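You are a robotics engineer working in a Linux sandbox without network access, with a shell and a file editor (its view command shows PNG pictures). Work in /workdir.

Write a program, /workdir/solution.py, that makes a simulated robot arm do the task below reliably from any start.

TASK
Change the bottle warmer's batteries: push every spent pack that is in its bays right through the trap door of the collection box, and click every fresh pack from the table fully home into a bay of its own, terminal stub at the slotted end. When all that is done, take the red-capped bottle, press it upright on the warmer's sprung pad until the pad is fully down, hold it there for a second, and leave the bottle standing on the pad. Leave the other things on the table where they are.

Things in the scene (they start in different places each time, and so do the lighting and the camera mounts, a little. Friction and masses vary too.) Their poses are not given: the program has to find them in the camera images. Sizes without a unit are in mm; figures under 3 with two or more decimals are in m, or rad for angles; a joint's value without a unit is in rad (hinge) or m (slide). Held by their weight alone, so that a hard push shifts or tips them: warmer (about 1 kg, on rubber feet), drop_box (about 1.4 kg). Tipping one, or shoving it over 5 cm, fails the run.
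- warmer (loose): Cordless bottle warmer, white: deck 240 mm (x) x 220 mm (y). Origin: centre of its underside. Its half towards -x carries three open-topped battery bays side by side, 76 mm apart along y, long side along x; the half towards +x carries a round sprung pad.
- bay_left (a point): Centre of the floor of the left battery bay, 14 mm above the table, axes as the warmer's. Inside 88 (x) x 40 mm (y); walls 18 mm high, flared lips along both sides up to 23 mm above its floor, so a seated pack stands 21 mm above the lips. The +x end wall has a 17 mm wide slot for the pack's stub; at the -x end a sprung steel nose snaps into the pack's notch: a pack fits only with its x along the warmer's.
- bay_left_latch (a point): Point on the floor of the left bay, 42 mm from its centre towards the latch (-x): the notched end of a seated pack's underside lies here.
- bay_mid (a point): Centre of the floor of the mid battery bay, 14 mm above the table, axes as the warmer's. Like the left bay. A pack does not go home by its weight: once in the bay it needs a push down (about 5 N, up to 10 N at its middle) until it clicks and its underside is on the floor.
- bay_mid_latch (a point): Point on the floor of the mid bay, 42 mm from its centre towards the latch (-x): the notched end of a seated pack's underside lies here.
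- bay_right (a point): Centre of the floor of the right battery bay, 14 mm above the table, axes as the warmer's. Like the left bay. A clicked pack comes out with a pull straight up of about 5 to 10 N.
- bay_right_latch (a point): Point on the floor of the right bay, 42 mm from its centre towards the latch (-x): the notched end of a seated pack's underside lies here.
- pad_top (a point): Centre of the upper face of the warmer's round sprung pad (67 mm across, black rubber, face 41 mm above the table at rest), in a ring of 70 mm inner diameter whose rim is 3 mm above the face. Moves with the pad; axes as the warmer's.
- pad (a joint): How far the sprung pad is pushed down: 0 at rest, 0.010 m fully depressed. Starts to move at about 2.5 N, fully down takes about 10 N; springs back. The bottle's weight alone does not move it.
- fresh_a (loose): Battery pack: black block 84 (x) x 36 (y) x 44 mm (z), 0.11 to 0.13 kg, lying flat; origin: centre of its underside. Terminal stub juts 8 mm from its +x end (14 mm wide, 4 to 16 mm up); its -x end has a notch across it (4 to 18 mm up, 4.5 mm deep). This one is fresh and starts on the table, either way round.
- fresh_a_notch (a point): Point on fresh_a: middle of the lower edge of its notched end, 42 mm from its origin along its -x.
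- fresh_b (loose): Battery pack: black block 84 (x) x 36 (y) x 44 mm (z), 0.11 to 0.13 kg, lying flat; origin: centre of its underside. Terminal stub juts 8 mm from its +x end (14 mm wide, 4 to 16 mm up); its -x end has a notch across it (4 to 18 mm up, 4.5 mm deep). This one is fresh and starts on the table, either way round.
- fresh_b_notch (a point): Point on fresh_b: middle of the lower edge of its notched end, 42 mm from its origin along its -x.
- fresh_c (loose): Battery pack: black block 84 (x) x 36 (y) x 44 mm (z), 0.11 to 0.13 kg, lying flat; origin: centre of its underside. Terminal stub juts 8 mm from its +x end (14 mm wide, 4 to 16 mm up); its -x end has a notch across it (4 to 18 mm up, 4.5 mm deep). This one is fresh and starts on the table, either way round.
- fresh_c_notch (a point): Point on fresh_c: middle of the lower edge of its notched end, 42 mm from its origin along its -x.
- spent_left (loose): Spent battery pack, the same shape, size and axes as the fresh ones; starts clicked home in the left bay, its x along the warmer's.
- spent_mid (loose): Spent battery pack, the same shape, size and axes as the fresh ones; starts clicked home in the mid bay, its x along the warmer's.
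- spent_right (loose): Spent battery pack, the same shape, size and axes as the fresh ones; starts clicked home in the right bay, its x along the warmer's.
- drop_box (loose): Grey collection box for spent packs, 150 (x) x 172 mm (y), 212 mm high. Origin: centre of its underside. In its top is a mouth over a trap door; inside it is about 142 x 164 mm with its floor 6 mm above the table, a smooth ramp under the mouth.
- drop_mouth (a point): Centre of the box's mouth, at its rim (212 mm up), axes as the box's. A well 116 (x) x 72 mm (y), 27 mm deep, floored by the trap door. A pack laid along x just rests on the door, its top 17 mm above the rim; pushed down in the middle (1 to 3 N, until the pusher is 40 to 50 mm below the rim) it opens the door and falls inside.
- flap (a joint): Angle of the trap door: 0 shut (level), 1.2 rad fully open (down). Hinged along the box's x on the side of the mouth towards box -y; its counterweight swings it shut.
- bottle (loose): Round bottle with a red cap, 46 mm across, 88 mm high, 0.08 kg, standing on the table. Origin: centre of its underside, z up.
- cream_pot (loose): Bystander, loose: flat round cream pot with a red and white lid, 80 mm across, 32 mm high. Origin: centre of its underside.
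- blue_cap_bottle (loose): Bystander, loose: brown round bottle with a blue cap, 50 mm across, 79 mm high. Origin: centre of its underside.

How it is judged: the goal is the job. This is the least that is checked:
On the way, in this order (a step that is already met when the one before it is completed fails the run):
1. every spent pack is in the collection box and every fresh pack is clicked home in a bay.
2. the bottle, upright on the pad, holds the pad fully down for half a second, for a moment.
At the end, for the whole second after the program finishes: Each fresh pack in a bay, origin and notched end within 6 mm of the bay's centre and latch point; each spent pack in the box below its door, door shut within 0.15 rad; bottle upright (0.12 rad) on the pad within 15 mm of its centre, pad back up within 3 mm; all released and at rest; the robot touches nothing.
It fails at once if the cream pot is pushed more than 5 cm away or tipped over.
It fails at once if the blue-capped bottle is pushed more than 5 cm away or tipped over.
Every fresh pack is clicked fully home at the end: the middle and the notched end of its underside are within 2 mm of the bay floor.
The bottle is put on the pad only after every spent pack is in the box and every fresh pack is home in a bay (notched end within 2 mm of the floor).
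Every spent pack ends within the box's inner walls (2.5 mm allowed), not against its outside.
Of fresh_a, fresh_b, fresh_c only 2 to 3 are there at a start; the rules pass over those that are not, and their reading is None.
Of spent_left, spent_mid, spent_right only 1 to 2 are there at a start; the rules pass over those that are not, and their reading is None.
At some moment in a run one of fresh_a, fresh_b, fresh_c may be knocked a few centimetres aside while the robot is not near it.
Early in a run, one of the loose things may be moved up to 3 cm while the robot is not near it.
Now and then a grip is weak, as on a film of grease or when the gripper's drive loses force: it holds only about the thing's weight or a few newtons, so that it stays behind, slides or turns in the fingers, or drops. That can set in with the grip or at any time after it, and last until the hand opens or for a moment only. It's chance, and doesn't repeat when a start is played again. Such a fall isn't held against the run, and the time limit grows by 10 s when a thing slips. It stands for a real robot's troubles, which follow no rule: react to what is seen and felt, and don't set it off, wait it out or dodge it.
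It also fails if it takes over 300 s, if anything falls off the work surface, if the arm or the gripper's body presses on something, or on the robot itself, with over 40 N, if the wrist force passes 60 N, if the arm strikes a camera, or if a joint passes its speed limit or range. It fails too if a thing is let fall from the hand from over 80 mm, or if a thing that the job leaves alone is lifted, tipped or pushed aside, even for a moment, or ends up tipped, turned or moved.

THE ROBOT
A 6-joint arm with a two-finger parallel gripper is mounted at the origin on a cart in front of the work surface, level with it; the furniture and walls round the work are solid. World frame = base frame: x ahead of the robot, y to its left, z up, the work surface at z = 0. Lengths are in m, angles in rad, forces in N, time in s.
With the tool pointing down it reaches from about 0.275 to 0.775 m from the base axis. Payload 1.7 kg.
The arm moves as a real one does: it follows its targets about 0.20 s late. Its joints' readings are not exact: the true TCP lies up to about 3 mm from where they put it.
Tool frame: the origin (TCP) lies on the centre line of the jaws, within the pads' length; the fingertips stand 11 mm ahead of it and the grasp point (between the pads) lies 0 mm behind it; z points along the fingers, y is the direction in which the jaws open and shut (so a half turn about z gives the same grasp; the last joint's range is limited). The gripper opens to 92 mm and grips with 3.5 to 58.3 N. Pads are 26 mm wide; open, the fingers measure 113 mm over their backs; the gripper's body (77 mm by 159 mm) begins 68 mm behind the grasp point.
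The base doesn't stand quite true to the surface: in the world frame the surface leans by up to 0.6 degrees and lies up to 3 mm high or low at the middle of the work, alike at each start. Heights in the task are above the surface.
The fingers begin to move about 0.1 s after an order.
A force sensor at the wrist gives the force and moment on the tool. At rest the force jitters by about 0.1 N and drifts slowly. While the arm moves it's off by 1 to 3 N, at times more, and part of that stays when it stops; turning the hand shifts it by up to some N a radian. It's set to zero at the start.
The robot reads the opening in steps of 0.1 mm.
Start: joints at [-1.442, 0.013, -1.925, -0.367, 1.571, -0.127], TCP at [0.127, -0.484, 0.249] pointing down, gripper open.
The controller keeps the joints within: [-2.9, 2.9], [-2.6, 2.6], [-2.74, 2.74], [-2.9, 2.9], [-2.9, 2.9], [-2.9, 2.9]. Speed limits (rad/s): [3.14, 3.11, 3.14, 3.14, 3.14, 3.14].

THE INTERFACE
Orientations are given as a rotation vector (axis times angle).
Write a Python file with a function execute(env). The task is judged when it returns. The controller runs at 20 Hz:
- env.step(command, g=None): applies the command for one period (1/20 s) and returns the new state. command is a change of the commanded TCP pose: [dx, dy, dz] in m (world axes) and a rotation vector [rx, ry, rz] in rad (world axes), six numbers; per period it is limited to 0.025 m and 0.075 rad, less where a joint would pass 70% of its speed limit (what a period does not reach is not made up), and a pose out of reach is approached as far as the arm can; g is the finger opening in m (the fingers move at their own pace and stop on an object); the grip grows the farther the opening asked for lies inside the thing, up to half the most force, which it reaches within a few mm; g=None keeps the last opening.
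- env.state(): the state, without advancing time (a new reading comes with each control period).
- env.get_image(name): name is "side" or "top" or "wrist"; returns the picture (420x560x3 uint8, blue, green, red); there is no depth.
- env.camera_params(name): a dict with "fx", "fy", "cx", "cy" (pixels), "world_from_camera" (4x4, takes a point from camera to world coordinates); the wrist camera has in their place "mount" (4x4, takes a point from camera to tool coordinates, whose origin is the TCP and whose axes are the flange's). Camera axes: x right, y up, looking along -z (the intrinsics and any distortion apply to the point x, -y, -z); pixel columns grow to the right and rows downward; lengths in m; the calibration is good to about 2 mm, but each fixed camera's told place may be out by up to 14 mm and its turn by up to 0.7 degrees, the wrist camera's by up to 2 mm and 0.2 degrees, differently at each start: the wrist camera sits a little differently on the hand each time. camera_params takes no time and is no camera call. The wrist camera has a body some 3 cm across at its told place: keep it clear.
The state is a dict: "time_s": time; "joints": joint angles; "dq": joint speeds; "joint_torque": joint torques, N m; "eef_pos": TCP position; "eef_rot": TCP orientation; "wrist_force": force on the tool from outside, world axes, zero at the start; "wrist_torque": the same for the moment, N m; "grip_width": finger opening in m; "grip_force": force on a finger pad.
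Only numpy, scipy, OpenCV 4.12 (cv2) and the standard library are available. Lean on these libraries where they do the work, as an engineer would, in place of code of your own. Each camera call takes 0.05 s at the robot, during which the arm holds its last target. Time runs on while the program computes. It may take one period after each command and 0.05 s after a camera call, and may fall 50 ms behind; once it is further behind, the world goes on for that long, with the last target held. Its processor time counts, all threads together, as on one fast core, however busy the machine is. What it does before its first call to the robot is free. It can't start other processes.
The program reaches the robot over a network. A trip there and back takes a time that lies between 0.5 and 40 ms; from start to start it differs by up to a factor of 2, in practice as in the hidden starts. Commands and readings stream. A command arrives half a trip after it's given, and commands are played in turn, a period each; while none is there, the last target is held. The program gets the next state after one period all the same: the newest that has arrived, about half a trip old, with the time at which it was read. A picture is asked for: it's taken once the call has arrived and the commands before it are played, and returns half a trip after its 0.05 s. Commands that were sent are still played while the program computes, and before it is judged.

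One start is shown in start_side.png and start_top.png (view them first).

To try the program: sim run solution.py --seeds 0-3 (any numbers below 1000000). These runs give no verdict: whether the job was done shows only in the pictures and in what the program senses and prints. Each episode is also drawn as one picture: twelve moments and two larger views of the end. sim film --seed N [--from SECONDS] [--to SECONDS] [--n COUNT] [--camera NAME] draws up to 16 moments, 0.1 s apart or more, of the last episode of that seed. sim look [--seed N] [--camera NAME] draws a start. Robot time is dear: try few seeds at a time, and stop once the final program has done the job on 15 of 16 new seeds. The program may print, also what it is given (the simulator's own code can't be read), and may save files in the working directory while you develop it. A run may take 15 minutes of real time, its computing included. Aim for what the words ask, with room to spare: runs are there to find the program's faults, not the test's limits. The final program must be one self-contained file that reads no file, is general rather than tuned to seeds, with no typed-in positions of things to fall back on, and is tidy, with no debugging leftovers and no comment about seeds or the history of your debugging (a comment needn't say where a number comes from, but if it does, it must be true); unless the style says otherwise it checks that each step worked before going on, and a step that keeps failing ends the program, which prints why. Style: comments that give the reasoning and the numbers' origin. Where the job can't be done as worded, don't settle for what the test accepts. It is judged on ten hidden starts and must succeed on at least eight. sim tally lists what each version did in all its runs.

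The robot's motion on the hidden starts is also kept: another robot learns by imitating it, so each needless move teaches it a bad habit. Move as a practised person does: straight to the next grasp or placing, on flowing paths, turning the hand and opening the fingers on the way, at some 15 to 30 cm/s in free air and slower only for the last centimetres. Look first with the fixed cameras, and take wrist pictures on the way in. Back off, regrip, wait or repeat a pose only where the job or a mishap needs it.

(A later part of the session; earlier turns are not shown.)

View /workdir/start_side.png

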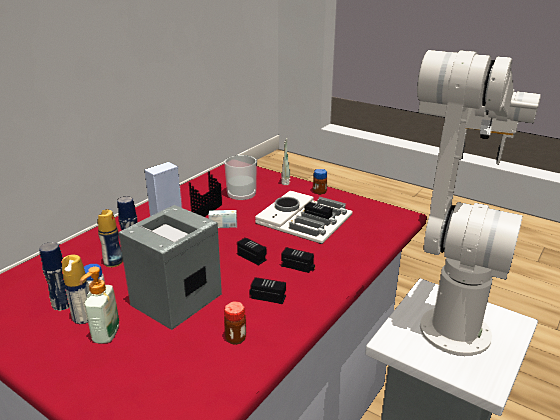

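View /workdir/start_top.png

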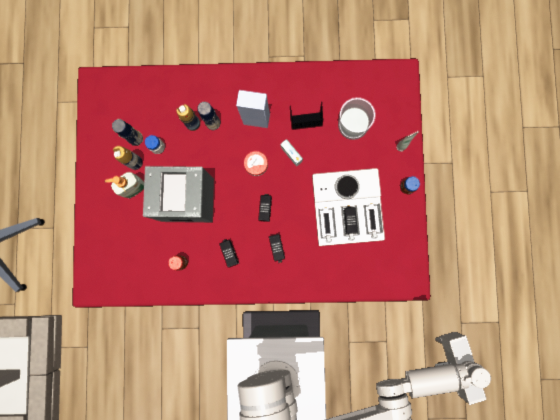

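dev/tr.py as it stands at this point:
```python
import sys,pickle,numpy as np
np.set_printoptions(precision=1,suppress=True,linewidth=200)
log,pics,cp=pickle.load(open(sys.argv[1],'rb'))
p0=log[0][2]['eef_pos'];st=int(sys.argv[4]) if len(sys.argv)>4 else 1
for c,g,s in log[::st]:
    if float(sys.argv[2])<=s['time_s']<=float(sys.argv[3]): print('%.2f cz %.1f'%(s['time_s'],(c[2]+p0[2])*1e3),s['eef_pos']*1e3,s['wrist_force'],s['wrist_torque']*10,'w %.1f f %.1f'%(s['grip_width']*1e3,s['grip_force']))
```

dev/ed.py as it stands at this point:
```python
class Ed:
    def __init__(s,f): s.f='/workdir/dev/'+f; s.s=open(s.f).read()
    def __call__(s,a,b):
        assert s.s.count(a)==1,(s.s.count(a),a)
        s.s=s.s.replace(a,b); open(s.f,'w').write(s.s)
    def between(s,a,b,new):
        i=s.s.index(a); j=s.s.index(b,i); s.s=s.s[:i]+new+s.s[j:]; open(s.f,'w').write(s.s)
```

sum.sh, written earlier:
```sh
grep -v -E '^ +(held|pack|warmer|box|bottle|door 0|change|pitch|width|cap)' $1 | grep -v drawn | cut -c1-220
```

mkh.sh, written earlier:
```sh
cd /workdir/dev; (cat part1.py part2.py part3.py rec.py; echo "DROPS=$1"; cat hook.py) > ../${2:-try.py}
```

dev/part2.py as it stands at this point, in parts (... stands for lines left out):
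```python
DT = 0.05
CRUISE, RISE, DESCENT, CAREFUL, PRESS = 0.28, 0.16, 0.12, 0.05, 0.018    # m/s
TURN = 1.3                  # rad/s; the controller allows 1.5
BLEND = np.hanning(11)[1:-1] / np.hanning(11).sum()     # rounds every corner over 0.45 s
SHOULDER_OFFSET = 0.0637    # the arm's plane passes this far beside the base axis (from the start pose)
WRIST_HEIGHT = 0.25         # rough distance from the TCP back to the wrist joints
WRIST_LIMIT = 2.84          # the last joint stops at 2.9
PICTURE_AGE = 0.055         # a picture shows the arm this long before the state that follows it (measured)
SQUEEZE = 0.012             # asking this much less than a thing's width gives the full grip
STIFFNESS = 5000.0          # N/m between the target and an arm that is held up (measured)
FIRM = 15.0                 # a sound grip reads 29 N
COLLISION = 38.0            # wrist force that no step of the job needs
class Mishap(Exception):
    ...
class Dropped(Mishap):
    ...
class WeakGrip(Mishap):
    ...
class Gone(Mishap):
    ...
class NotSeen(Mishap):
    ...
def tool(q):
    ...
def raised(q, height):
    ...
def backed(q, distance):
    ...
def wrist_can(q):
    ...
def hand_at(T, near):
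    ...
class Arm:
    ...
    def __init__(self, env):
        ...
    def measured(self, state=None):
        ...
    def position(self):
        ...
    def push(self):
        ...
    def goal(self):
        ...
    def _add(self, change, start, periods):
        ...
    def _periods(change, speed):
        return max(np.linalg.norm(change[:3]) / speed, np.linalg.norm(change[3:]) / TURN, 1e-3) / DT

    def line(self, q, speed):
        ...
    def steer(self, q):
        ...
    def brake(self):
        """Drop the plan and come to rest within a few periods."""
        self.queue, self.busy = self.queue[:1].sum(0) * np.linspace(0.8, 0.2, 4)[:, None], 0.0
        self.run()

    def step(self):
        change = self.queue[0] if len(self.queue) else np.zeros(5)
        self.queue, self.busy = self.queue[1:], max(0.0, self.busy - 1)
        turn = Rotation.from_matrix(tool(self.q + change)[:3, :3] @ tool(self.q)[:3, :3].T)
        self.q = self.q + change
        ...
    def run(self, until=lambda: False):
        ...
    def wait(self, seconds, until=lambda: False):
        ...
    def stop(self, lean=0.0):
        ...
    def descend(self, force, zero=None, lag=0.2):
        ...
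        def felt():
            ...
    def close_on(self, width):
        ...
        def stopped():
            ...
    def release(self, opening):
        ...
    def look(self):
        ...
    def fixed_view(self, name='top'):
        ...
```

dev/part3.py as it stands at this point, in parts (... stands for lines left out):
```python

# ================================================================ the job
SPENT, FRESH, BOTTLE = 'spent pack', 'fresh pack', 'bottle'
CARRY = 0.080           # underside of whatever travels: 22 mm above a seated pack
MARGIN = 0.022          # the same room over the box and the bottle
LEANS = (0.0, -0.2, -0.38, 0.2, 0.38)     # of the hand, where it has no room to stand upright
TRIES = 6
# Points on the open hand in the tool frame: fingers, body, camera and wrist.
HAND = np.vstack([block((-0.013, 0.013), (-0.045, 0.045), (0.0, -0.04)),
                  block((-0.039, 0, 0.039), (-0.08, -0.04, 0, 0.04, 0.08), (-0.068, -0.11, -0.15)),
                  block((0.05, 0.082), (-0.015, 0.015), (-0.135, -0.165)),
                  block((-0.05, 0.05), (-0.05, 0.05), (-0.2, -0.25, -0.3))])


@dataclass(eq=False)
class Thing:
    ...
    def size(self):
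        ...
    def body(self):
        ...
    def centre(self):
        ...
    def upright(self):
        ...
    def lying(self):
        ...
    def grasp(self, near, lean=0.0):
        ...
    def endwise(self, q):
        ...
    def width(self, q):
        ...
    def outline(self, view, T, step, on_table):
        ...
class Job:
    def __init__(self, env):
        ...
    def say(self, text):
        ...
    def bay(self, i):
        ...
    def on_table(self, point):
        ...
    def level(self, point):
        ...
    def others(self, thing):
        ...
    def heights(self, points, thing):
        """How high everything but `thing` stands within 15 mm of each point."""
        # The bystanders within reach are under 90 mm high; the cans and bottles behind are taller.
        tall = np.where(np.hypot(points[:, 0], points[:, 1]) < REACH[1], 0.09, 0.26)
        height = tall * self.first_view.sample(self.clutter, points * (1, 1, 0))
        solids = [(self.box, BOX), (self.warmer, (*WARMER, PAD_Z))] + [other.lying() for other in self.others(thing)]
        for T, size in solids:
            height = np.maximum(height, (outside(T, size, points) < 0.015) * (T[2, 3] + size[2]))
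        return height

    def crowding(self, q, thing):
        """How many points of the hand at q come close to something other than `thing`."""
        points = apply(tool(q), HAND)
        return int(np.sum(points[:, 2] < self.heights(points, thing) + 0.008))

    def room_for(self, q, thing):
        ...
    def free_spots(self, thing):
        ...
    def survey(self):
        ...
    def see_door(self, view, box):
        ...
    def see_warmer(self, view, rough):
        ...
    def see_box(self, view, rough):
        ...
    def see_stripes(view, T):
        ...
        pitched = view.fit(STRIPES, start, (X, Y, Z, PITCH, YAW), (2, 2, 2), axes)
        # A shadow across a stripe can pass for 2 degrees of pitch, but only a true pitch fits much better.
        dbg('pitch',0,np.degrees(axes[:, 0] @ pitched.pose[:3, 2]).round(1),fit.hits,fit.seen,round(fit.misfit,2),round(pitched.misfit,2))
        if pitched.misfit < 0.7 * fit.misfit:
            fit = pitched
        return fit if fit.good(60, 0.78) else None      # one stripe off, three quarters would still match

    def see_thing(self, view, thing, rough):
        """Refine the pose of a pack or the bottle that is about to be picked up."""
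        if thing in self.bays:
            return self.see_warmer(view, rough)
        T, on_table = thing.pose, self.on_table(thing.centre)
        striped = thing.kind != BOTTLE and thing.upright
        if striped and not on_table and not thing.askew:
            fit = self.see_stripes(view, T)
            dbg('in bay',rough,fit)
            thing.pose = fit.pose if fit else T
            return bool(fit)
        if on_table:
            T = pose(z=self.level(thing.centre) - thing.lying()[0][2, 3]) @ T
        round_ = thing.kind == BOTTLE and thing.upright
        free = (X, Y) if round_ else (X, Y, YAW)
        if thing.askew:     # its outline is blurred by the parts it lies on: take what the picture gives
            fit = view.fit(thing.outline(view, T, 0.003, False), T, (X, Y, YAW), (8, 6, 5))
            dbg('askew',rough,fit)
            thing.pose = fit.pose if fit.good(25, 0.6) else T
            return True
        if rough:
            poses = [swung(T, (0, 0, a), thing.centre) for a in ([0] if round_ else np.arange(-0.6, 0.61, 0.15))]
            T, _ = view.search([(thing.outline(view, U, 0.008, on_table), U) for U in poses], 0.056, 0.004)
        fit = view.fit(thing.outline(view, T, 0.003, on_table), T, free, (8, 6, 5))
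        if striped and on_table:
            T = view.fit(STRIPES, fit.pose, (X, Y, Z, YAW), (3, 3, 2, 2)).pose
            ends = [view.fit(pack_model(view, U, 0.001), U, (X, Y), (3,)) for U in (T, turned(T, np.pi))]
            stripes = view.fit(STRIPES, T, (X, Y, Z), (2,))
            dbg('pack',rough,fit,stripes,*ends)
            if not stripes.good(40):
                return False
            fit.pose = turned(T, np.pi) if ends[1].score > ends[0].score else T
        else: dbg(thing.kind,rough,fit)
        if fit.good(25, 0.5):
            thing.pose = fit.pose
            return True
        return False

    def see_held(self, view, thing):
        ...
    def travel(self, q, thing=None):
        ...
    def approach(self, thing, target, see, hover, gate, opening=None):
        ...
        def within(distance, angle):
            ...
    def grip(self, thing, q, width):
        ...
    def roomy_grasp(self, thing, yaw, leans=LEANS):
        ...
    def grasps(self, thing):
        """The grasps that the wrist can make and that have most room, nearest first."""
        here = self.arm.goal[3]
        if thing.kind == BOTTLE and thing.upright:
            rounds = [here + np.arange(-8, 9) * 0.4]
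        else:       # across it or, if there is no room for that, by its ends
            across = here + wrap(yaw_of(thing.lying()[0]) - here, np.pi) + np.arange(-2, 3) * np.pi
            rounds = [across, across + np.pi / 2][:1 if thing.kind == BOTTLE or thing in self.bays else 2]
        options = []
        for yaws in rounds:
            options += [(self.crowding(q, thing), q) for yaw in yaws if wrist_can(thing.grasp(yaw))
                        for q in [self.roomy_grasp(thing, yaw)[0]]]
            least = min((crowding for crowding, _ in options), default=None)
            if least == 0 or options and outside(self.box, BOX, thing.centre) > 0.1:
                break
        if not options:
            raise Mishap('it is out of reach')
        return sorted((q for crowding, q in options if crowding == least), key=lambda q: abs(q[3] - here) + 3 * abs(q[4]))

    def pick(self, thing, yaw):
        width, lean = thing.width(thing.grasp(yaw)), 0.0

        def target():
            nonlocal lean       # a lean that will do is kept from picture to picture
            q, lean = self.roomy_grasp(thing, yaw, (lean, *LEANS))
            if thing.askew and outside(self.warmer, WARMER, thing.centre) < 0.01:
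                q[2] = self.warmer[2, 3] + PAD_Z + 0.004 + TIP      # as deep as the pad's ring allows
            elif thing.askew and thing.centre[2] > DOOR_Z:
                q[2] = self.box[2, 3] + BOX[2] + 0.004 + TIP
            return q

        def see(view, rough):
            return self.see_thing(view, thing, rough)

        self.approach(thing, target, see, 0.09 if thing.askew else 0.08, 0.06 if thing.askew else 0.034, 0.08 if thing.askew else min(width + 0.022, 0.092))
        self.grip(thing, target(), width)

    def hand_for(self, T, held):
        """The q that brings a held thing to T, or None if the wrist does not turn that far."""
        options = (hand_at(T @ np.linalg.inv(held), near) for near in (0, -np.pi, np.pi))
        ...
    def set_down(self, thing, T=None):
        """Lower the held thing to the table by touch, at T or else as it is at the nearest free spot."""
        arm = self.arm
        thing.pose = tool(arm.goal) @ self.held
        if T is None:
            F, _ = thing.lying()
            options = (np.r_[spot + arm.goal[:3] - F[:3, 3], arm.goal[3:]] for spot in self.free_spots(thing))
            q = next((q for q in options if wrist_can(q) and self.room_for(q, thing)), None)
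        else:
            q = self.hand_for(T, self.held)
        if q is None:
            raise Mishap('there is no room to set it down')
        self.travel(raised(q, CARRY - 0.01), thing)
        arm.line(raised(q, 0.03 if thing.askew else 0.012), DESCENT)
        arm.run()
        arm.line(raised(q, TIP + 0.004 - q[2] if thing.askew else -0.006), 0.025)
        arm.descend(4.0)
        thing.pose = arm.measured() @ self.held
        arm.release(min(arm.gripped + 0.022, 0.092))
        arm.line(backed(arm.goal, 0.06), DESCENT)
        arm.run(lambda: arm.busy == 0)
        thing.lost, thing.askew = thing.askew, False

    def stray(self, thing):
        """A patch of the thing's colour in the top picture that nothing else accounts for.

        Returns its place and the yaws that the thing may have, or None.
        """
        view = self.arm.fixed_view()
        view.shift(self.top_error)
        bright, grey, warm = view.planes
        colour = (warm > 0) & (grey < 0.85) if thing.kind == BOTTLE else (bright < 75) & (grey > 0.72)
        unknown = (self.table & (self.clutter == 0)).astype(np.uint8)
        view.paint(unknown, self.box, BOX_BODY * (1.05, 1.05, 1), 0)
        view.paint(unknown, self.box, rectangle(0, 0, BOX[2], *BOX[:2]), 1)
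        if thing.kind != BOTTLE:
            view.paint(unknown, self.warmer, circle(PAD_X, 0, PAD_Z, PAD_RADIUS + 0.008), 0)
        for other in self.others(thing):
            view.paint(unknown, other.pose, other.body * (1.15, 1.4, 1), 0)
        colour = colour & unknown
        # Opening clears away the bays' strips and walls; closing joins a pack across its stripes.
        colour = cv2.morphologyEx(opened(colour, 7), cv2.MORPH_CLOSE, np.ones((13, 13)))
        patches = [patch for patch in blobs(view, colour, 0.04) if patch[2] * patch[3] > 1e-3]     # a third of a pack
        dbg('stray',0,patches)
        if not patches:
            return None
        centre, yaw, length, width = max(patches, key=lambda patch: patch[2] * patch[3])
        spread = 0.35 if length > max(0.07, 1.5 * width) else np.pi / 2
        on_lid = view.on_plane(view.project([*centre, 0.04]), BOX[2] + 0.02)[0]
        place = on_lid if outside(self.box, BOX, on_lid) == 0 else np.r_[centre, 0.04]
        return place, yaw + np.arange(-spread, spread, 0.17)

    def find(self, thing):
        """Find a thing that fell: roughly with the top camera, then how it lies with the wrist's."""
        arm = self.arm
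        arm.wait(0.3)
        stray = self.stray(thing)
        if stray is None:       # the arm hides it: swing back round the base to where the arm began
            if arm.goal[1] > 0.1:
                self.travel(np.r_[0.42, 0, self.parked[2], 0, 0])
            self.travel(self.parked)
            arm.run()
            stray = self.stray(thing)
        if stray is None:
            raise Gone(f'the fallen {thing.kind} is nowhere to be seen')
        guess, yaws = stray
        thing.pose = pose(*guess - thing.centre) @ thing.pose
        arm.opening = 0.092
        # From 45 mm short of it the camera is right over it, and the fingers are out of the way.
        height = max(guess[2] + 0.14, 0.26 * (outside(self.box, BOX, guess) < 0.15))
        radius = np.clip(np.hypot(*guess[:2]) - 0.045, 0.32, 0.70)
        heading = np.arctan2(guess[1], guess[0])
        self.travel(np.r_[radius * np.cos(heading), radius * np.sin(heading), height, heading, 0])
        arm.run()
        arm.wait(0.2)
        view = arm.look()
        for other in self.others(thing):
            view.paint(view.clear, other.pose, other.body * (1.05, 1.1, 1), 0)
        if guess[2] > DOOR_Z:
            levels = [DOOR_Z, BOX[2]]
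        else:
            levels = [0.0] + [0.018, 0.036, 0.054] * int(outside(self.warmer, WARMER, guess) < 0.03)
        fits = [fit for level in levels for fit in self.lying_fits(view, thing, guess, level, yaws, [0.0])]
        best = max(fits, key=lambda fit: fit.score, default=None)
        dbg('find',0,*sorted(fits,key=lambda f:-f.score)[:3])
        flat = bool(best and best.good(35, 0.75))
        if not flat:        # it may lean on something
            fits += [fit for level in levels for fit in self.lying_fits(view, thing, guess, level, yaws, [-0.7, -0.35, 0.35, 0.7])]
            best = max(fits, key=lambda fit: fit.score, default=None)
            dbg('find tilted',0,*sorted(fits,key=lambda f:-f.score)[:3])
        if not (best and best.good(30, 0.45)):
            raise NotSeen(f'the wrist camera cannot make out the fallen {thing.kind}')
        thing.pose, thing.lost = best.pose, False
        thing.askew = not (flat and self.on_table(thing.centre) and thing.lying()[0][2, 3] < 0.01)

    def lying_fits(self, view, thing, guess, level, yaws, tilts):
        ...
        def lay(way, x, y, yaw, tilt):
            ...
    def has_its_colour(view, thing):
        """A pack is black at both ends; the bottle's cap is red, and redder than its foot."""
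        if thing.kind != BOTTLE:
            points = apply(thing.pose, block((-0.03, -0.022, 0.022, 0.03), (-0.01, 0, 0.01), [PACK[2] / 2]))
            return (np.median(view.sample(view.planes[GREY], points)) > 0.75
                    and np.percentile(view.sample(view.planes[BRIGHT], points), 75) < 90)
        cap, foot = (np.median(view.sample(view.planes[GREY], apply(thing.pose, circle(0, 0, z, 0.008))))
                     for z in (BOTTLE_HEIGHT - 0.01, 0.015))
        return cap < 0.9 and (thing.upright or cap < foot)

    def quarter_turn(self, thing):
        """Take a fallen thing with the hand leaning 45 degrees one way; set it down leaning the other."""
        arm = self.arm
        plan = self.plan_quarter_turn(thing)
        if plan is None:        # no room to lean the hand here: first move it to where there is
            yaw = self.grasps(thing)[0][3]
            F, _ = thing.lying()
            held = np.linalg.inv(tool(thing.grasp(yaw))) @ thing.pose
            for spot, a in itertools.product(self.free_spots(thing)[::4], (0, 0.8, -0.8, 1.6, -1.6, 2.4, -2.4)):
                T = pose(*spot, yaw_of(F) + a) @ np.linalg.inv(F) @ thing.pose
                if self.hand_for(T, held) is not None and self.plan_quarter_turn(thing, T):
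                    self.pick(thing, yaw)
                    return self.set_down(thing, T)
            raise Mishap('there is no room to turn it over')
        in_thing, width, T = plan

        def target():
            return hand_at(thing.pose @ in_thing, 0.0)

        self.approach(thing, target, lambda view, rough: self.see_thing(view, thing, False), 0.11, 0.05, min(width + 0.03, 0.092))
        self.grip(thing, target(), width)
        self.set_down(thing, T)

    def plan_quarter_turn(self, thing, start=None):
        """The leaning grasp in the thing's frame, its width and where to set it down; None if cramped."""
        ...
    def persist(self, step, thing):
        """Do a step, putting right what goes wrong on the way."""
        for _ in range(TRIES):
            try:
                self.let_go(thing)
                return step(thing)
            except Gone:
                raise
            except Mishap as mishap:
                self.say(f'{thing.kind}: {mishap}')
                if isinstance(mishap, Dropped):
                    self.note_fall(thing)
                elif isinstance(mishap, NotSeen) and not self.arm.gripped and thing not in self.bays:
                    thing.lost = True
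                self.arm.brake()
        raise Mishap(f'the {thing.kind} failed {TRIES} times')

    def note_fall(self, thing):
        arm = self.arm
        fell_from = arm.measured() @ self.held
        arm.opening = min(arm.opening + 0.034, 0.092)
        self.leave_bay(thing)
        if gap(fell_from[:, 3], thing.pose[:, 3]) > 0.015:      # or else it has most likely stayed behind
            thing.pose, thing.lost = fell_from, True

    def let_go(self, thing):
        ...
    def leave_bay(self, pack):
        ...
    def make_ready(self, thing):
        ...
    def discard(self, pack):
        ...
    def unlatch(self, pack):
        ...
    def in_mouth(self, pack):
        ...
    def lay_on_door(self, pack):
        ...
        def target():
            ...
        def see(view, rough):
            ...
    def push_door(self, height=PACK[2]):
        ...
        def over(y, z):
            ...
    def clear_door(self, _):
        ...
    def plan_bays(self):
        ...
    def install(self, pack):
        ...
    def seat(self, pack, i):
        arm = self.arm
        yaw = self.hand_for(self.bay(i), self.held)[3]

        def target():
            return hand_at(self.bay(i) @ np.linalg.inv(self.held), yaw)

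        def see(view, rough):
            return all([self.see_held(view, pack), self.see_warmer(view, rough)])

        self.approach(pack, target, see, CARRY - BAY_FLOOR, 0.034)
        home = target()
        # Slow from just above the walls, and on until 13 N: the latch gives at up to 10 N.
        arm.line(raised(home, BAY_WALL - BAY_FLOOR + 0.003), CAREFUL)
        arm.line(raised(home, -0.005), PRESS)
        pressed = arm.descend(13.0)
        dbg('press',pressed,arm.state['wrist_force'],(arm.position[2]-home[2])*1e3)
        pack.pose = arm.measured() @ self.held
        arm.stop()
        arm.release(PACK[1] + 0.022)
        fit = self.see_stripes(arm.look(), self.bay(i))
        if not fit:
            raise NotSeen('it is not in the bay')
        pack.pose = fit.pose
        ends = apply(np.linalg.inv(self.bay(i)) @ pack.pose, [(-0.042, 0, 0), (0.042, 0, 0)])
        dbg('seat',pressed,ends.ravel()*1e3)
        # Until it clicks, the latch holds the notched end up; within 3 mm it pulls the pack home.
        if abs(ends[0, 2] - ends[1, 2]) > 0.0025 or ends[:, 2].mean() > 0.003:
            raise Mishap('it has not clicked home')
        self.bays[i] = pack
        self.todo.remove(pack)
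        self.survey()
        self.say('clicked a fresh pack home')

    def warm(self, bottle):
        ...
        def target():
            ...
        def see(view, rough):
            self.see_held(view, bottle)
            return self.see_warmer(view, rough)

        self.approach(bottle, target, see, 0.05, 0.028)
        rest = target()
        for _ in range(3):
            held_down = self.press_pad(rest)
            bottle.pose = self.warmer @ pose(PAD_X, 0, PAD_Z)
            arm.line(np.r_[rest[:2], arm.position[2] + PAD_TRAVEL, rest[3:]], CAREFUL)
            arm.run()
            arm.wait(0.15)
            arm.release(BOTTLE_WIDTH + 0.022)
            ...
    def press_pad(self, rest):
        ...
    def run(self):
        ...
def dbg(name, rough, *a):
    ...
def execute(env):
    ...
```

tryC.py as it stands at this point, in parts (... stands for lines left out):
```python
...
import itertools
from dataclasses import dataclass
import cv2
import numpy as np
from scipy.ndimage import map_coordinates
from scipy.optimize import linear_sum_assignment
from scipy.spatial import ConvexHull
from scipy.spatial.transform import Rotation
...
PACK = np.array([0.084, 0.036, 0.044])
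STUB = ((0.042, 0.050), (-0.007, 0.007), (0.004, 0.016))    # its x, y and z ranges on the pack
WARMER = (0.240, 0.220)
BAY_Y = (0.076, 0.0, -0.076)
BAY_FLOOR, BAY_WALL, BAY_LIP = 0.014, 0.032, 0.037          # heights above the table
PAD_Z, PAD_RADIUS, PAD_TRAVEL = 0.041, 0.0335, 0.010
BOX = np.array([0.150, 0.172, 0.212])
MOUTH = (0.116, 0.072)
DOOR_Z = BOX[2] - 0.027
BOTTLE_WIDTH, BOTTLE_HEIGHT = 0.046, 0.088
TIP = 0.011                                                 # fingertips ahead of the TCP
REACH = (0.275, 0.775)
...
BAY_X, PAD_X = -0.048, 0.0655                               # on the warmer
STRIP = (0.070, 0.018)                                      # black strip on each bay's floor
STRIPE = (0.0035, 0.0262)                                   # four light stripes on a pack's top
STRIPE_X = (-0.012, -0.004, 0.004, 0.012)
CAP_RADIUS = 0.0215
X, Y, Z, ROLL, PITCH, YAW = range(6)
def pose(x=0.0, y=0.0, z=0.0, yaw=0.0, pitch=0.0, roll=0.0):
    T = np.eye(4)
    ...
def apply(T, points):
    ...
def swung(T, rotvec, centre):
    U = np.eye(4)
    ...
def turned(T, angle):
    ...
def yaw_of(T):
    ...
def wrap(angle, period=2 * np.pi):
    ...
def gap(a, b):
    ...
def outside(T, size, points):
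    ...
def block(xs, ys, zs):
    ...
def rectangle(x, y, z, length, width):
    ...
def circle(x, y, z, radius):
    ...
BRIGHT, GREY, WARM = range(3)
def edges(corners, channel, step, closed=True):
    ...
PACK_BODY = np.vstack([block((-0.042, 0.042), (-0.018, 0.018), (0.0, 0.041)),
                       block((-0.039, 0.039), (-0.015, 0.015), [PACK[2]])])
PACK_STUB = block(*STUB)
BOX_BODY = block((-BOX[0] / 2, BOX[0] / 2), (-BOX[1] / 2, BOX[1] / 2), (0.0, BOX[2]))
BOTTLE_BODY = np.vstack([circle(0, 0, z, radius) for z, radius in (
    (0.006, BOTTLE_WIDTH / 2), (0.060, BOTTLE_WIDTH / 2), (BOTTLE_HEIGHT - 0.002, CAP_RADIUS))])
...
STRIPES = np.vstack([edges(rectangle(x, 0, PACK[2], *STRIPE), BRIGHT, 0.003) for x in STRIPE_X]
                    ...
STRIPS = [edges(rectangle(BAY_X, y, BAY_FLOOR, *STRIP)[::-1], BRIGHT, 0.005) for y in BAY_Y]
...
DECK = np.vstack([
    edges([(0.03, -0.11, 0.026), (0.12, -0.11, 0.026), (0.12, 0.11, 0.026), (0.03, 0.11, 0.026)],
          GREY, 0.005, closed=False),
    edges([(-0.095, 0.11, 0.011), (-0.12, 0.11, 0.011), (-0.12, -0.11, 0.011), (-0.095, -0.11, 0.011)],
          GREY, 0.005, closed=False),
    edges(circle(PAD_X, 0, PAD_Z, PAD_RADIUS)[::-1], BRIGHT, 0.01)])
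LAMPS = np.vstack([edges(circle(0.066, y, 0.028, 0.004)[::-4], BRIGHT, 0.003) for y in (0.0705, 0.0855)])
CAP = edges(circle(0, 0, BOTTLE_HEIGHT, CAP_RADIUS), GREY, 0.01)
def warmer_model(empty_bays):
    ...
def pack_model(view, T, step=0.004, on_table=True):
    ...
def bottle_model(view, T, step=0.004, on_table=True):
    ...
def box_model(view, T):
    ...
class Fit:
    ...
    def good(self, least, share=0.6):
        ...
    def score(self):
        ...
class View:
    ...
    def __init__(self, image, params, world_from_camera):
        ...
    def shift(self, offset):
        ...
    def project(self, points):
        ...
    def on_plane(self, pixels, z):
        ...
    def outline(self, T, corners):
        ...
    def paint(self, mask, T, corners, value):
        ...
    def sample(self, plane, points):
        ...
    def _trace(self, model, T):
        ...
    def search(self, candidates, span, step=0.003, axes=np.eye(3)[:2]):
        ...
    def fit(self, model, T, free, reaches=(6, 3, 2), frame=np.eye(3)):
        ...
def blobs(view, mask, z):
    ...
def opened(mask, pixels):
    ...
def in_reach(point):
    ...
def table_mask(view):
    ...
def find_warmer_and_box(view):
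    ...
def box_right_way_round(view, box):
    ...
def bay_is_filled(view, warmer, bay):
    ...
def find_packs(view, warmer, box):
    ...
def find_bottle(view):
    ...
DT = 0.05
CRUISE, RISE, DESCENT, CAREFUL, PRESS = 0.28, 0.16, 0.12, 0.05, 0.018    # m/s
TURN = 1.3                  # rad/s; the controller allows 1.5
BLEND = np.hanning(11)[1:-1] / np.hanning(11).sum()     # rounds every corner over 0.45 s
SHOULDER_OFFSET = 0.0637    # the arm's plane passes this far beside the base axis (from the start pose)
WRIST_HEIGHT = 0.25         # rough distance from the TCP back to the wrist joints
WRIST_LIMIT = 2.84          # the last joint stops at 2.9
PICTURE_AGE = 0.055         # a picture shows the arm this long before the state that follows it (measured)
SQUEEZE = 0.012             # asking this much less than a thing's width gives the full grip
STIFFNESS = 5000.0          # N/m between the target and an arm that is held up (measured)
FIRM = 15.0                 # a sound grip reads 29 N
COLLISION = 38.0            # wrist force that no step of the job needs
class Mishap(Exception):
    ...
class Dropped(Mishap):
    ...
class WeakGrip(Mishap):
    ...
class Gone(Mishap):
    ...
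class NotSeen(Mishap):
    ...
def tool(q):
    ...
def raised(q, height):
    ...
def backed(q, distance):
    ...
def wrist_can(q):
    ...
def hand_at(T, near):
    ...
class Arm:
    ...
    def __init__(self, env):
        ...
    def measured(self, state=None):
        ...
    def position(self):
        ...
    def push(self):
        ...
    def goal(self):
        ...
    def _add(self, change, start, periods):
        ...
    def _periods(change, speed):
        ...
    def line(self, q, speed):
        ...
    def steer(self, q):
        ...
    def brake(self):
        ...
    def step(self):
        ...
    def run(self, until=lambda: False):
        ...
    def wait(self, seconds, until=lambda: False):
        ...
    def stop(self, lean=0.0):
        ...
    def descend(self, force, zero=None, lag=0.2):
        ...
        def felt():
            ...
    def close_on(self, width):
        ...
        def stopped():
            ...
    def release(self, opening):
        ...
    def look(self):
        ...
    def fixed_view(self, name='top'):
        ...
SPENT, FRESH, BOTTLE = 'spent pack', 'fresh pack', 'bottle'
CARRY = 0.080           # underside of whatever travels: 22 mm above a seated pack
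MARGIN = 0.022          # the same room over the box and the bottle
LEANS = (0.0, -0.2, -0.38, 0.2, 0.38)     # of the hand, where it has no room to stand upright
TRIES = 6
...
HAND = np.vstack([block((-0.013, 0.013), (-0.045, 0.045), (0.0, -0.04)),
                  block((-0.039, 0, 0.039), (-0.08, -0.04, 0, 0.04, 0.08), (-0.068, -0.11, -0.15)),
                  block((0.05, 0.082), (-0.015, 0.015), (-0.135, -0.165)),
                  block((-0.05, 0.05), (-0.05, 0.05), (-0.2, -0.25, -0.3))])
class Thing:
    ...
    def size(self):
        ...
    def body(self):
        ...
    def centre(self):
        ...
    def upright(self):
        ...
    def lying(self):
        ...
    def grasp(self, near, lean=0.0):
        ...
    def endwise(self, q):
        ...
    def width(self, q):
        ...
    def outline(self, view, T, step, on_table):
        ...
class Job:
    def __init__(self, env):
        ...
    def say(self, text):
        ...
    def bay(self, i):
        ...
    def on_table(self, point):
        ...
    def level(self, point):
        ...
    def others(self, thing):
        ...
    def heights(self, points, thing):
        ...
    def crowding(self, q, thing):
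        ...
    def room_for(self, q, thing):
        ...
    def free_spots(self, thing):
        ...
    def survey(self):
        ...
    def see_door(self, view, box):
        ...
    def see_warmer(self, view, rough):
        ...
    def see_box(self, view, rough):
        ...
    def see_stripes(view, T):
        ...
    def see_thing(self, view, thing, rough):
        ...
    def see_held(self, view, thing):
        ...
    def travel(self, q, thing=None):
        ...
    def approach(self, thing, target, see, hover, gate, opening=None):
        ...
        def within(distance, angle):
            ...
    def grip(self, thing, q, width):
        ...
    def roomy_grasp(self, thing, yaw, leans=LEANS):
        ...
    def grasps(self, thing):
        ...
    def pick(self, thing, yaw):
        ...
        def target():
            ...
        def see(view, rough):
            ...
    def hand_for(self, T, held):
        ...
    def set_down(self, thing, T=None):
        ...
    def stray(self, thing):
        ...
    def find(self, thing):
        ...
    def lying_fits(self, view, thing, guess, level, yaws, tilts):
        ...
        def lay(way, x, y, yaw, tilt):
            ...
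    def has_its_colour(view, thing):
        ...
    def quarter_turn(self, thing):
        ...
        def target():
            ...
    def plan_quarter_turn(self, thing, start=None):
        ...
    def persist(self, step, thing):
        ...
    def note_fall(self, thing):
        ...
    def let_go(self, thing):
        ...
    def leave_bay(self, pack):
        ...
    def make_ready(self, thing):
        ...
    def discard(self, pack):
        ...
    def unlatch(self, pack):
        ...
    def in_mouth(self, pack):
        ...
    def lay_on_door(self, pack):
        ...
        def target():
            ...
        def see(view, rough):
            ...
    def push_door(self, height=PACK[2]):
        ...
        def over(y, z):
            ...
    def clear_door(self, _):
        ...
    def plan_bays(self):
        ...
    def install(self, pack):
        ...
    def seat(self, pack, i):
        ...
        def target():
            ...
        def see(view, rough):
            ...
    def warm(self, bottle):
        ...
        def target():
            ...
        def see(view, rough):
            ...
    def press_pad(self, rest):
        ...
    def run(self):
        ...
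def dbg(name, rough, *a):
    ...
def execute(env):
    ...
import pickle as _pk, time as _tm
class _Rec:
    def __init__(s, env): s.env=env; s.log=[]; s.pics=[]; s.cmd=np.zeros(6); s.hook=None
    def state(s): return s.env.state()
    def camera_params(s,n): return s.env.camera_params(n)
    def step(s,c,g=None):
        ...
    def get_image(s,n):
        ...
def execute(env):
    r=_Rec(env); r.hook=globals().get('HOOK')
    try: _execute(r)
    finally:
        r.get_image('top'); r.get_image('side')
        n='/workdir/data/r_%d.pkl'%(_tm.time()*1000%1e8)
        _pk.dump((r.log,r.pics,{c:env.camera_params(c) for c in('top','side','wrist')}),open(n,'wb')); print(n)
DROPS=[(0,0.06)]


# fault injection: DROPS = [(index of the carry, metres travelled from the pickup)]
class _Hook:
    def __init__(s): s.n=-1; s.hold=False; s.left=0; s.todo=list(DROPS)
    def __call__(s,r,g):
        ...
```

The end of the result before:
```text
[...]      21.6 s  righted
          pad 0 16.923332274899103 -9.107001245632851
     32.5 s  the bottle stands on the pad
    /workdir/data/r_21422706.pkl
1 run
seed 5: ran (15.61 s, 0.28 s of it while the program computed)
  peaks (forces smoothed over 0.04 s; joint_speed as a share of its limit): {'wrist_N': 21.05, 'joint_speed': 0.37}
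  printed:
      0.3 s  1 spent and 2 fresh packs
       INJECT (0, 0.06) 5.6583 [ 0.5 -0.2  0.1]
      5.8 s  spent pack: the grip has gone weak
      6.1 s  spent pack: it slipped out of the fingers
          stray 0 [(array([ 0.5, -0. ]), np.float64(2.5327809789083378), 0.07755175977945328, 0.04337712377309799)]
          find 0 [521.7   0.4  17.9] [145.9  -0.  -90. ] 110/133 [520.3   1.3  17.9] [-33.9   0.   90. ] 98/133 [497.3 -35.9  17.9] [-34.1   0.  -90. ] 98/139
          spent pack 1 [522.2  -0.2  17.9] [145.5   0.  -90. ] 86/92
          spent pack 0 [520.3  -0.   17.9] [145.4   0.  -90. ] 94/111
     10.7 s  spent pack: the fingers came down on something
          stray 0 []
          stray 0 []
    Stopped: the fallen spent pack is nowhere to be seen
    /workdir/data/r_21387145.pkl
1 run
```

```bash
cd /workdir/dev; python3 - <<'E'
import pickle,cv2,numpy as np
z=lambda im:cv2.resize(im[140:290,200:400],(560,420),interpolation=cv2.INTER_CUBIC)
def near(pics,t,n): return min((p for p in pics if p[0]==n),key=lambda p:abs(p[2]['time_s']-t))[3]
log,pics,cp=pickle.load(open('../data/r_21503779.pkl','rb'))
print([(p[0][0],round(p[2]['time_s'],1)) for p in pics[:34]])
a=np.hstack([z(near(pics,11.5,'top')),near(pics,14,'wrist'),near(pics,36.5,'wrist')])
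c=np.hstack([near(pics,t,'wrist') for t in (40,47,49)])
log,pics,cp=pickle.load(open('../data/r_21387145.pkl','rb'))
b=np.hstack([near(pics,7.5,'wrist'),near(pics,10,'wrist'),z(pics[-2][3])])
cv2.imwrite('/tmp/m0.png',np.vstack([a,c,b]))
E
python3 tr.py ../data/r_21503779.pkl 35.5 38.3 3; cd ..; sim film --seed 12 --from 33 --to 54 --n 12 --camera side
```

View /tmp/m0.png

```text
[('t', 0.1), ('s', 0.2), ('w', 2.8), ('w', 3.4), ('w', 4.7), ('t', 9.3), ('t', 11.9), ('w', 14.7), ('t', 15.4), ('t', 17.9), ('w', 20.9), ('w', 21.1), ('w', 21.9), ('w', 25.3), ('t', 29.4), ('t', 32.3), ('w', 35.3), ('w', 35.5), ('w', 36.3), ('w', 37.7), ('w', 38.5), ('w', 38.7), ('w', 40.1), ('w', 45.3), ('w', 46.2), ('w', 54.8), ('w', 55.3), ('w', 57.6), ('t', 57.6), ('w', 60.5), ('w', 60.8), ('w', 66.5), ('w', 67.0), ('w', 68.3)]
35.56 cz 178.7 [504.8  30.8 180.7] [0.2 0.3 0.4] [ 0.4 -0.  -0. ] w 92.0 f 0.0
35.71 cz 164.1 [506.   31.  179.8] [-0.7 -0.6  0.9] [0.4 0.1 0. ] w 70.8 f 0.0
35.86 cz 133.5 [513.1  30.8 170.9] [1.6 0.6 0.3] [ 0.4  0.1 -0.1] w 66.2 f 0.0
36.01 cz 109.0 [527.3  30.  146.5] [-1.   0.6 -0.9] [ 0.4 -0.2 -0. ] w 66.0 f 0.0
36.16 cz 95.4 [539.1  29.2 118.8] [ 1.4  0.7 -0.6] [ 0.4 -0.4  0. ] w 66.0 f 0.0
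36.38 cz 83.9 [544.7  28.9  96. ] [ 0.1 -0.1 -0.5] [ 0.3 -0.1 -0.1] w 66.0 f 0.0
36.52 cz 72.4 [547.4  28.7  90.1] [0.2 0.4 0.8] [ 0.4 -0.2 -0.1] w 66.0 f 0.0
36.67 cz 60.6 [547.1  28.7  78.7] [ 0.6 -0.   0. ] [ 0.3  0.  -0. ] w 66.0 f 0.0
36.83 cz 48.7 [545.9  29.   65.8] [0.5 1.2 1. ] [ 0.4 -0.  -0. ] w 66.0 f 0.0
36.98 cz 37.8 [545.8  29.1  53.8] [-0.2  0.8  0.2] [ 0.3 -0.1 -0. ] w 66.0 f 0.0
37.12 cz 32.6 [545.5  29.1  42.4] [0.7 0.7 0.2] [ 0.3 -0.2  0.1] w 66.0 f 0.0
37.27 cz 32.0 [545.1  29.1  34.9] [ 0.6 -0.4  0. ] [ 0.3 -0.1 -0.1] w 66.0 f 0.0
37.42 cz 32.0 [545.2  29.1  33. ] [ 0.3 -0.1  0.3] [ 0.4 -0.1 -0.1] w 66.0 f 0.0
37.58 cz 32.0 [545.5  29.1  32.9] [ 0.2 -1.4 -0.2] [-1.9 -0.1 -0.1] w 43.8 f 29.2
37.79 cz 32.9 [545.5  29.1  32.8] [ 0.3 -0.7  0.9] [-0.5 -0.4 -0.1] w 44.0 f 5.2
37.94 cz 42.6 [545.5  29.1  32.7] [ 0.3 -0.3  0.7] [-0.  -0.6 -0. ] w 44.0 f 3.9
38.09 cz 64.0 [544.1  29.2  36.6] [-0.6  0.2 -0.3] [ 0.2 -0.1 -0. ] w 44.0 f 3.9
38.24 cz 86.9 [544.7  29.1  55.4] [-0.3  0.2 -0.6] [ 0.4 -0.2 -0.1] w 34.5 f 0.0
picture: /workdir/pics/part_3_12.png
```

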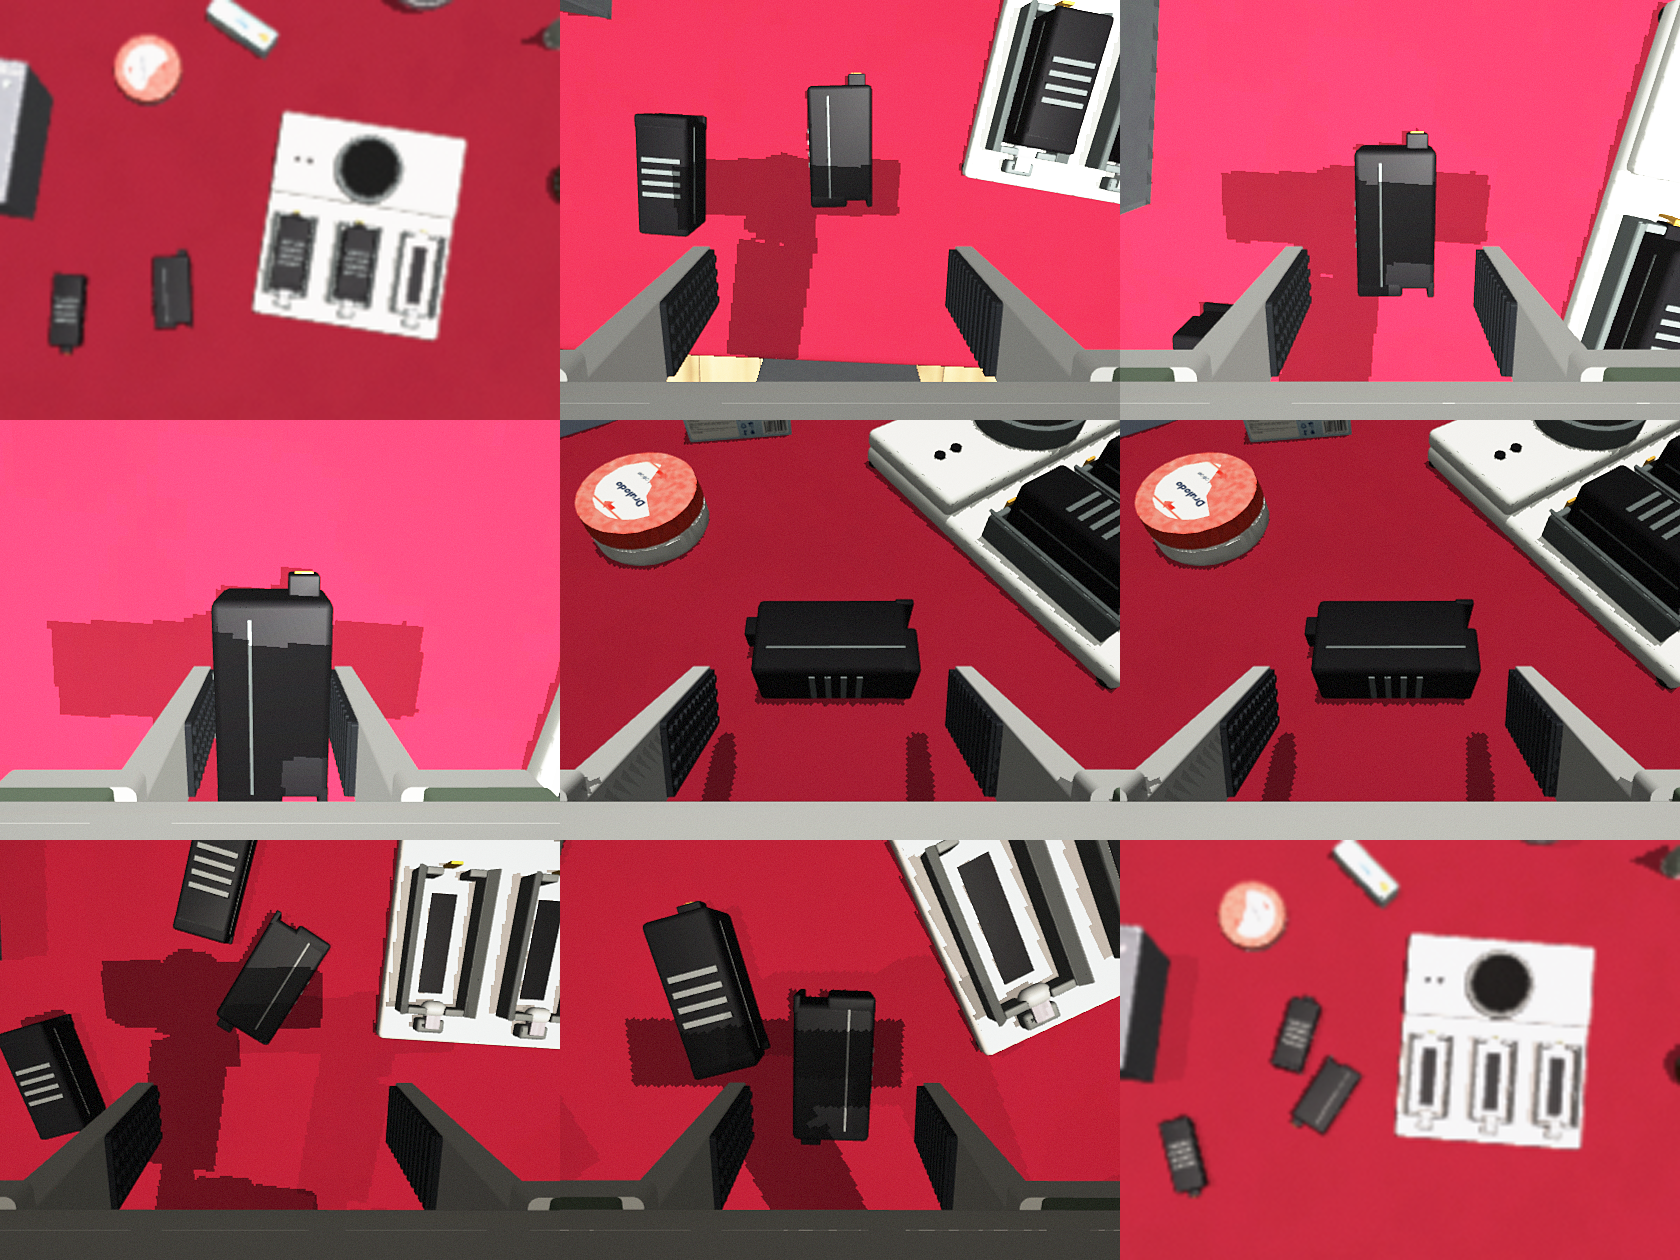

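```bash
cd /workdir/dev; python3 - <<'E'
from ed import Ed
r=Ed('part2.py')
r("""        \"\"\"Drop the plan and come to rest within a few periods.\"\"\"
""","""        \"\"\"Drop the plan and come to rest.\"\"\"
""")
r("""[:, None], 0.0
        self.run()
""","""[:, None], 0.0
        self.run()
        # The controller drops what a period does not reach; at rest and free, such a loss shows.
        if self.wait(0.8, lambda: np.abs(self.state['dq']).max() < 0.004) and abs(self.push) < 5:
            now = hand_at(self.measured(), self.q[3])
            if np.any(np.abs(now - self.q) > (0.003, 0.003, 0.003, 0.02, 0.02)):
                self.q = now
""")
r("return max(np.linalg.norm(change[:3]) / speed, np.linalg.norm(change[3:]) / TURN, 1e-3) / DT",
"turn = np.hypot(change[3], 1.6 * change[4])     # pitching swings the whole forearm\n        return max(np.linalg.norm(change[:3]) / speed, turn / TURN, 1e-3) / DT")
r=Ed('part3.py')
r("""# Points on the open hand in the tool frame: fingers, body, camera and wrist.
HAND = np.vstack([block((-0.013, 0.013), (-0.045, 0.045), (0.0, -0.04)),
                  block((-0.039""","""# Points on the hand in the tool frame: body, camera and wrist.
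HAND = np.vstack([block((-0.039""")
r("        points = apply(tool(q), HAND)\n","""        finger = min(thing.width(q) + SLACK, OPEN) / 2 + 0.003
        points = apply(tool(q), np.vstack([HAND, block((-0.01, 0.01), (-finger, finger), (TIP, -0.03))]))
""")
r("TRIES = 6\n","OPEN, SLACK = 0.092, 0.022      # the full opening, and the usual one beyond a thing's width\nTRIES = 6\n")
r.s=r.s.replace("+ 0.022, 0.092)","+ SLACK, OPEN)").replace("PACK[1] + 0.022","PACK[1] + SLACK").replace("BOTTLE_WIDTH + 0.022","BOTTLE_WIDTH + SLACK").replace("= 0.092\n","= OPEN\n").replace("0.03, 0.092)","0.03, OPEN)").replace("min(arm.opening + 0.034, 0.092)","min(arm.opening + SQUEEZE + SLACK, OPEN)")
r("(self.warmer, (*WARMER, PAD_Z))","(self.warmer, (*WARMER, 0.028))")
r("if least == 0 or options and outside(self.box, BOX, thing.centre) > 0.1:","if least == 0 or options and not self.on_table(thing.centre):")
r("(bright < 75) & (grey > 0.72)","(cv2.medianBlur(bright, 3) < 105) & (grey > 0.72)")
r("np.percentile(view.sample(view.planes[BRIGHT], points), 75) < 90)","np.percentile(view.sample(view.planes[BRIGHT], points), 70) < 0.5 * view.planes[BRIGHT].max())")
r("""        for other in self.others(thing):
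            view.paint(view.clear, other.pose""","""        for other in self.others(thing):
            if other.kind == FRESH and self.on_table(other.centre):     # the fall may have bumped it
                self.see_thing(view, other, True, 0.02)
            view.paint(view.clear, other.pose""")
r("def see_thing(self, view, thing, rough):","def see_thing(self, view, thing, rough, span=0.056):")
r("for U in poses], 0.056, 0.004)","for U in poses], span, 0.004)")
r("""                self.arm.brake()
        raise""","""                self.arm.brake()
        raise""")
r("""        for _ in range(TRIES):
            try:
                self.let_go(thing)
""","""        for attempt in range(TRIES):
            try:
                if attempt:
                    self.arm.brake()
                    self.let_go(thing)
""")
r("                self.arm.brake()\n        raise","        self.arm.brake()\n        raise")
E
sh mkh.sh "[(0,0.06)]" tryA.py; sh mkh.sh "[(1,0.16)]" tryB.py;  sh mkh.sh "[(3,0.2)]" tryC.py;  sh mkh.sh "[(0,0.012),(2,0.44)]" tryD.py; cd ..; (sim run tryA.py --seeds 5 > log3.txt & sim run tryB.py --seeds 13 > log4.txt & sim run tryC.py --seeds 15 > log5.txt & sim run tryD.py --seeds 0 > log6.txt; wait); for i in 3 4 5 6; do sh dev/sum.sh log$i.txt; done
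```

```text
seed 5: ran (49.48 s, 0.37 s of it while the program computed)
  peaks (forces smoothed over 0.04 s; joint_speed as a share of its limit): {'wrist_N': 23.15, 'joint_speed': 0.41}
  printed:
      0.2 s  1 spent and 2 fresh packs
       INJECT (0, 0.06) 5.65 [ 0.5 -0.2  0.1]
      5.8 s  spent pack: the grip has gone weak
      6.1 s  spent pack: it slipped out of the fingers
          stray 0 [(array([ 0.5, -0. ]), np.float64(2.83966741764642), 0.07919379323720932, 0.031324826180934906)]
          find 0 [515.9 -13.   17.9] [163.5   0.  -90. ] 111/133 [515.9 -13.   17.9] [-16.4   0.   90. ] 103/133 [503.6 -55.   17.9] [-16.6   0.  -90. ] 100/140
          spent pack 1 [515.6 -12.7  17.9] [163.4  -0.  -90. ] 84/89
          spent pack 0 [514.7 -13.2  17.9] [163.1   0.  -90. ] 93/111
          door depth 0 38.94918779965268
     17.3 s  pushed a spent pack through the door
          press 1 [-3.9  2.5 17.9] 0.666347239731975
          seat 1 [-40.2  -1.1   0.2  43.8  -0.6   0.2]
     27.0 s  clicked a fresh pack home
          press 1 [-6.3  1.9 19.1] -1.010658577038956
          seat 1 [-40.5  -0.6  -0.8  43.5  -0.8  -0.8]
     35.8 s  clicked a fresh pack home
          pad 0 16.89852799816668 -8.579168346629556
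     48.0 s  the bottle stands on the pad
    /workdir/data/r_21657033.pkl
1 run
seed 13: ran (59.95 s, 0.35 s of it while the program computed)
  peaks (forces smoothed over 0.04 s; joint_speed as a share of its limit): {'wrist_N': 31.51, 'joint_speed': 0.41}
  printed:
      0.2 s  1 spent and 2 fresh packs
      5.5 s  spent pack: it slipped out of the fingers
          in bay 1 [ 518.8 -284.5   17.3] [-7.   0.1  0. ] 102/102
          in bay 0 [ 518.8 -284.    17.3] [-7.1  0.1  0. ] 120/120
       INJECT (1, 0.16) 10.45 [ 0.5 -0.1  0.2]
     10.6 s  spent pack: the grip has gone weak
     10.9 s  spent pack: it slipped out of the fingers
          stray 0 [(array([ 0.5, -0. ]), np.float64(3.0165817414926015), 0.08135621249675751, 0.033849336206912994)]
          find 0 [531.3 -39.8   1.2] [-6.6  0.1  0. ] 245/246 [531.3 -39.8   1.2] [173.5   0.1   0. ] 230/242 [532.  -39.9  45.2] [ -6.3  -0.1 180. ] 107/127
          door depth 0 36.66075642173428
     29.8 s  pushed a spent pack through the door
          press 1 [-4.8  1.4 17. ] -0.6711407698054422
          seat 1 [-40.4  -0.6  -0.3  43.6  -0.5  -0.3]
     37.7 s  clicked a fresh pack home
          press 1 [-16.    7.5  28. ] -0.8248329975466956
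          seat 1 [-39.4  -0.8   0.3  44.6  -0.6   0.3]
     46.5 s  clicked a fresh pack home
          pad 0 17.91554518364198 -8.617192304165993
     58.5 s  the bottle stands on the pad
    /workdir/data/r_21684650.pkl
1 run
seed 15: ran (68.54 s, 0.38 s of it while the program computed)
  peaks (forces smoothed over 0.04 s; joint_speed as a share of its limit): {'wrist_N': 32.69, 'joint_speed': 0.44}
  printed:
      0.2 s  1 spent and 2 fresh packs
          door depth 0 36.72916273417101
     11.9 s  pushed a spent pack through the door
          press 1 [-3.5  1.8 17.1] 0.751993115307284
          seat 1 [-41.2  -0.5   1.2  42.8  -0.7   1.2]
     21.6 s  clicked a fresh pack home
          press 1 [-5.1  1.8 18.4] -0.3069550097734089
          seat 1 [-40.9  -0.8   0.6  43.1  -0.4   0.6]
     29.2 s  clicked a fresh pack home
       INJECT (3, 0.2) 34.9333 [0.5 0.1 0.2]
     35.1 s  bottle: the grip has gone weak
     35.4 s  bottle: it slipped out of the fingers
          stray 0 [(array([ 0.4, -0.1]), np.float64(2.9629043981415095), 0.08660250902175903, 0.026052124798297882)]
          find 0 [453.7 -51.5  24.2] [ -8.4  89.9 180. ] 113/140 [412.3 -46.4  -4.8] [161.3   0.1   0. ] 29/90 [412.3 -46.4  -4.8] [-18.7   0.1   0. ] 29/90
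          pad 0 16.799872446672648 -8.6898609756208
     67.0 s  the bottle stands on the pad
    /workdir/data/r_21708818.pkl
1 run
seed 0: ran (34.86 s, 1.48 s of it while the program computed)
  peaks (forces smoothed over 0.04 s; joint_speed as a share of its limit): {'wrist_N': 20.85, 'joint_speed': 0.42}
  printed:
      0.2 s  1 spent and 2 fresh packs
       INJECT (0, 0.012) 5.2417 [ 0.5 -0.3  0.1]
      5.4 s  spent pack: the grip has gone weak
      5.7 s  spent pack: it slipped out of the fingers
          stray 0 [(array([ 0.5, -0.3]), np.float64(2.732497288007778), 0.06342049688100815, 0.02863335609436035)]
          find 0 [ 498.8 -225.7   63.1] [ 17.2 -86.6  48.8] 117/160 [ 545.8 -260.3  103.6] [176.2 -82.5 173.3] 64/79 [ 495.6 -249.5  102.4] [ -50.   -84.3 -139.6] 62/79
          find tilted 0 [ 498.8 -225.7   63.1] [ 17.2 -86.6  48.8] 117/160 [ 545.8 -260.3  103.6] [176.2 -82.5 173.3] 64/79 [ 501.3 -272.8   80.8] [171.3  42.7  91.6] 104/160
          askew 1 [ 493.2 -223.    63.1] [ 28.2 -86.6  48.8] 70/104
          askew 0 [ 489.8 -221.7   63.1] [ 34.7 -86.6  48.8] 58/110
     12.9 s  spent pack: the fingers closed on nothing
          stray 0 []
          stray 0 [(array([ 0.5, -0.2]), np.float64(2.962446600750125), 0.08917533606290817, 0.051003195345401764)]
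          find 0 [ 516.  -228.9   76.4] [171.7   2.8 -88.3] 87/136 [ 510.8 -255.6   23.6] [-8.6 -4.1  0.7] 143/249 [ 513.6 -272.6   79.4] [ -8.8  -0.1 -97.3] 106/175
          find tilted 0 [ 507.6 -272.6   81.1] [173.7  40.4  93.5] 104/160 [ 505.8 -241.7   77.4] [-12.6 -25.1 176.8] 101/160 [ 516.  -228.9   76.4] [171.7   2.8 -88.3] 87/136
          askew 1 [ 508.2 -272.1   81.1] [173.7  40.4  93.5] 75/108
          askew 0 [ 510.2 -271.    81.1] [174.   40.4  93.5] 75/108
     22.8 s  spent pack: there is no room to set it down
          askew 1 [ 512.1 -272.    80.3] [176.9  40.3  93.7] 19/40
          askew 0 [ 512.3 -272.4   80.3] [178.5  40.3  93.7] 23/77
     27.9 s  spent pack: there is no room to set it down
          askew 1 [ 509.6 -274.1   79.5] [179.2  40.2  93.9] 18/40
          askew 0 [ 511.9 -273.2   79.5] [178.2  40.2  93.9] 25/79
     33.1 s  spent pack: there is no room to set it down
    Stopped: the spent pack failed 6 times
    /workdir/data/r_21643931.pkl
1 run
```

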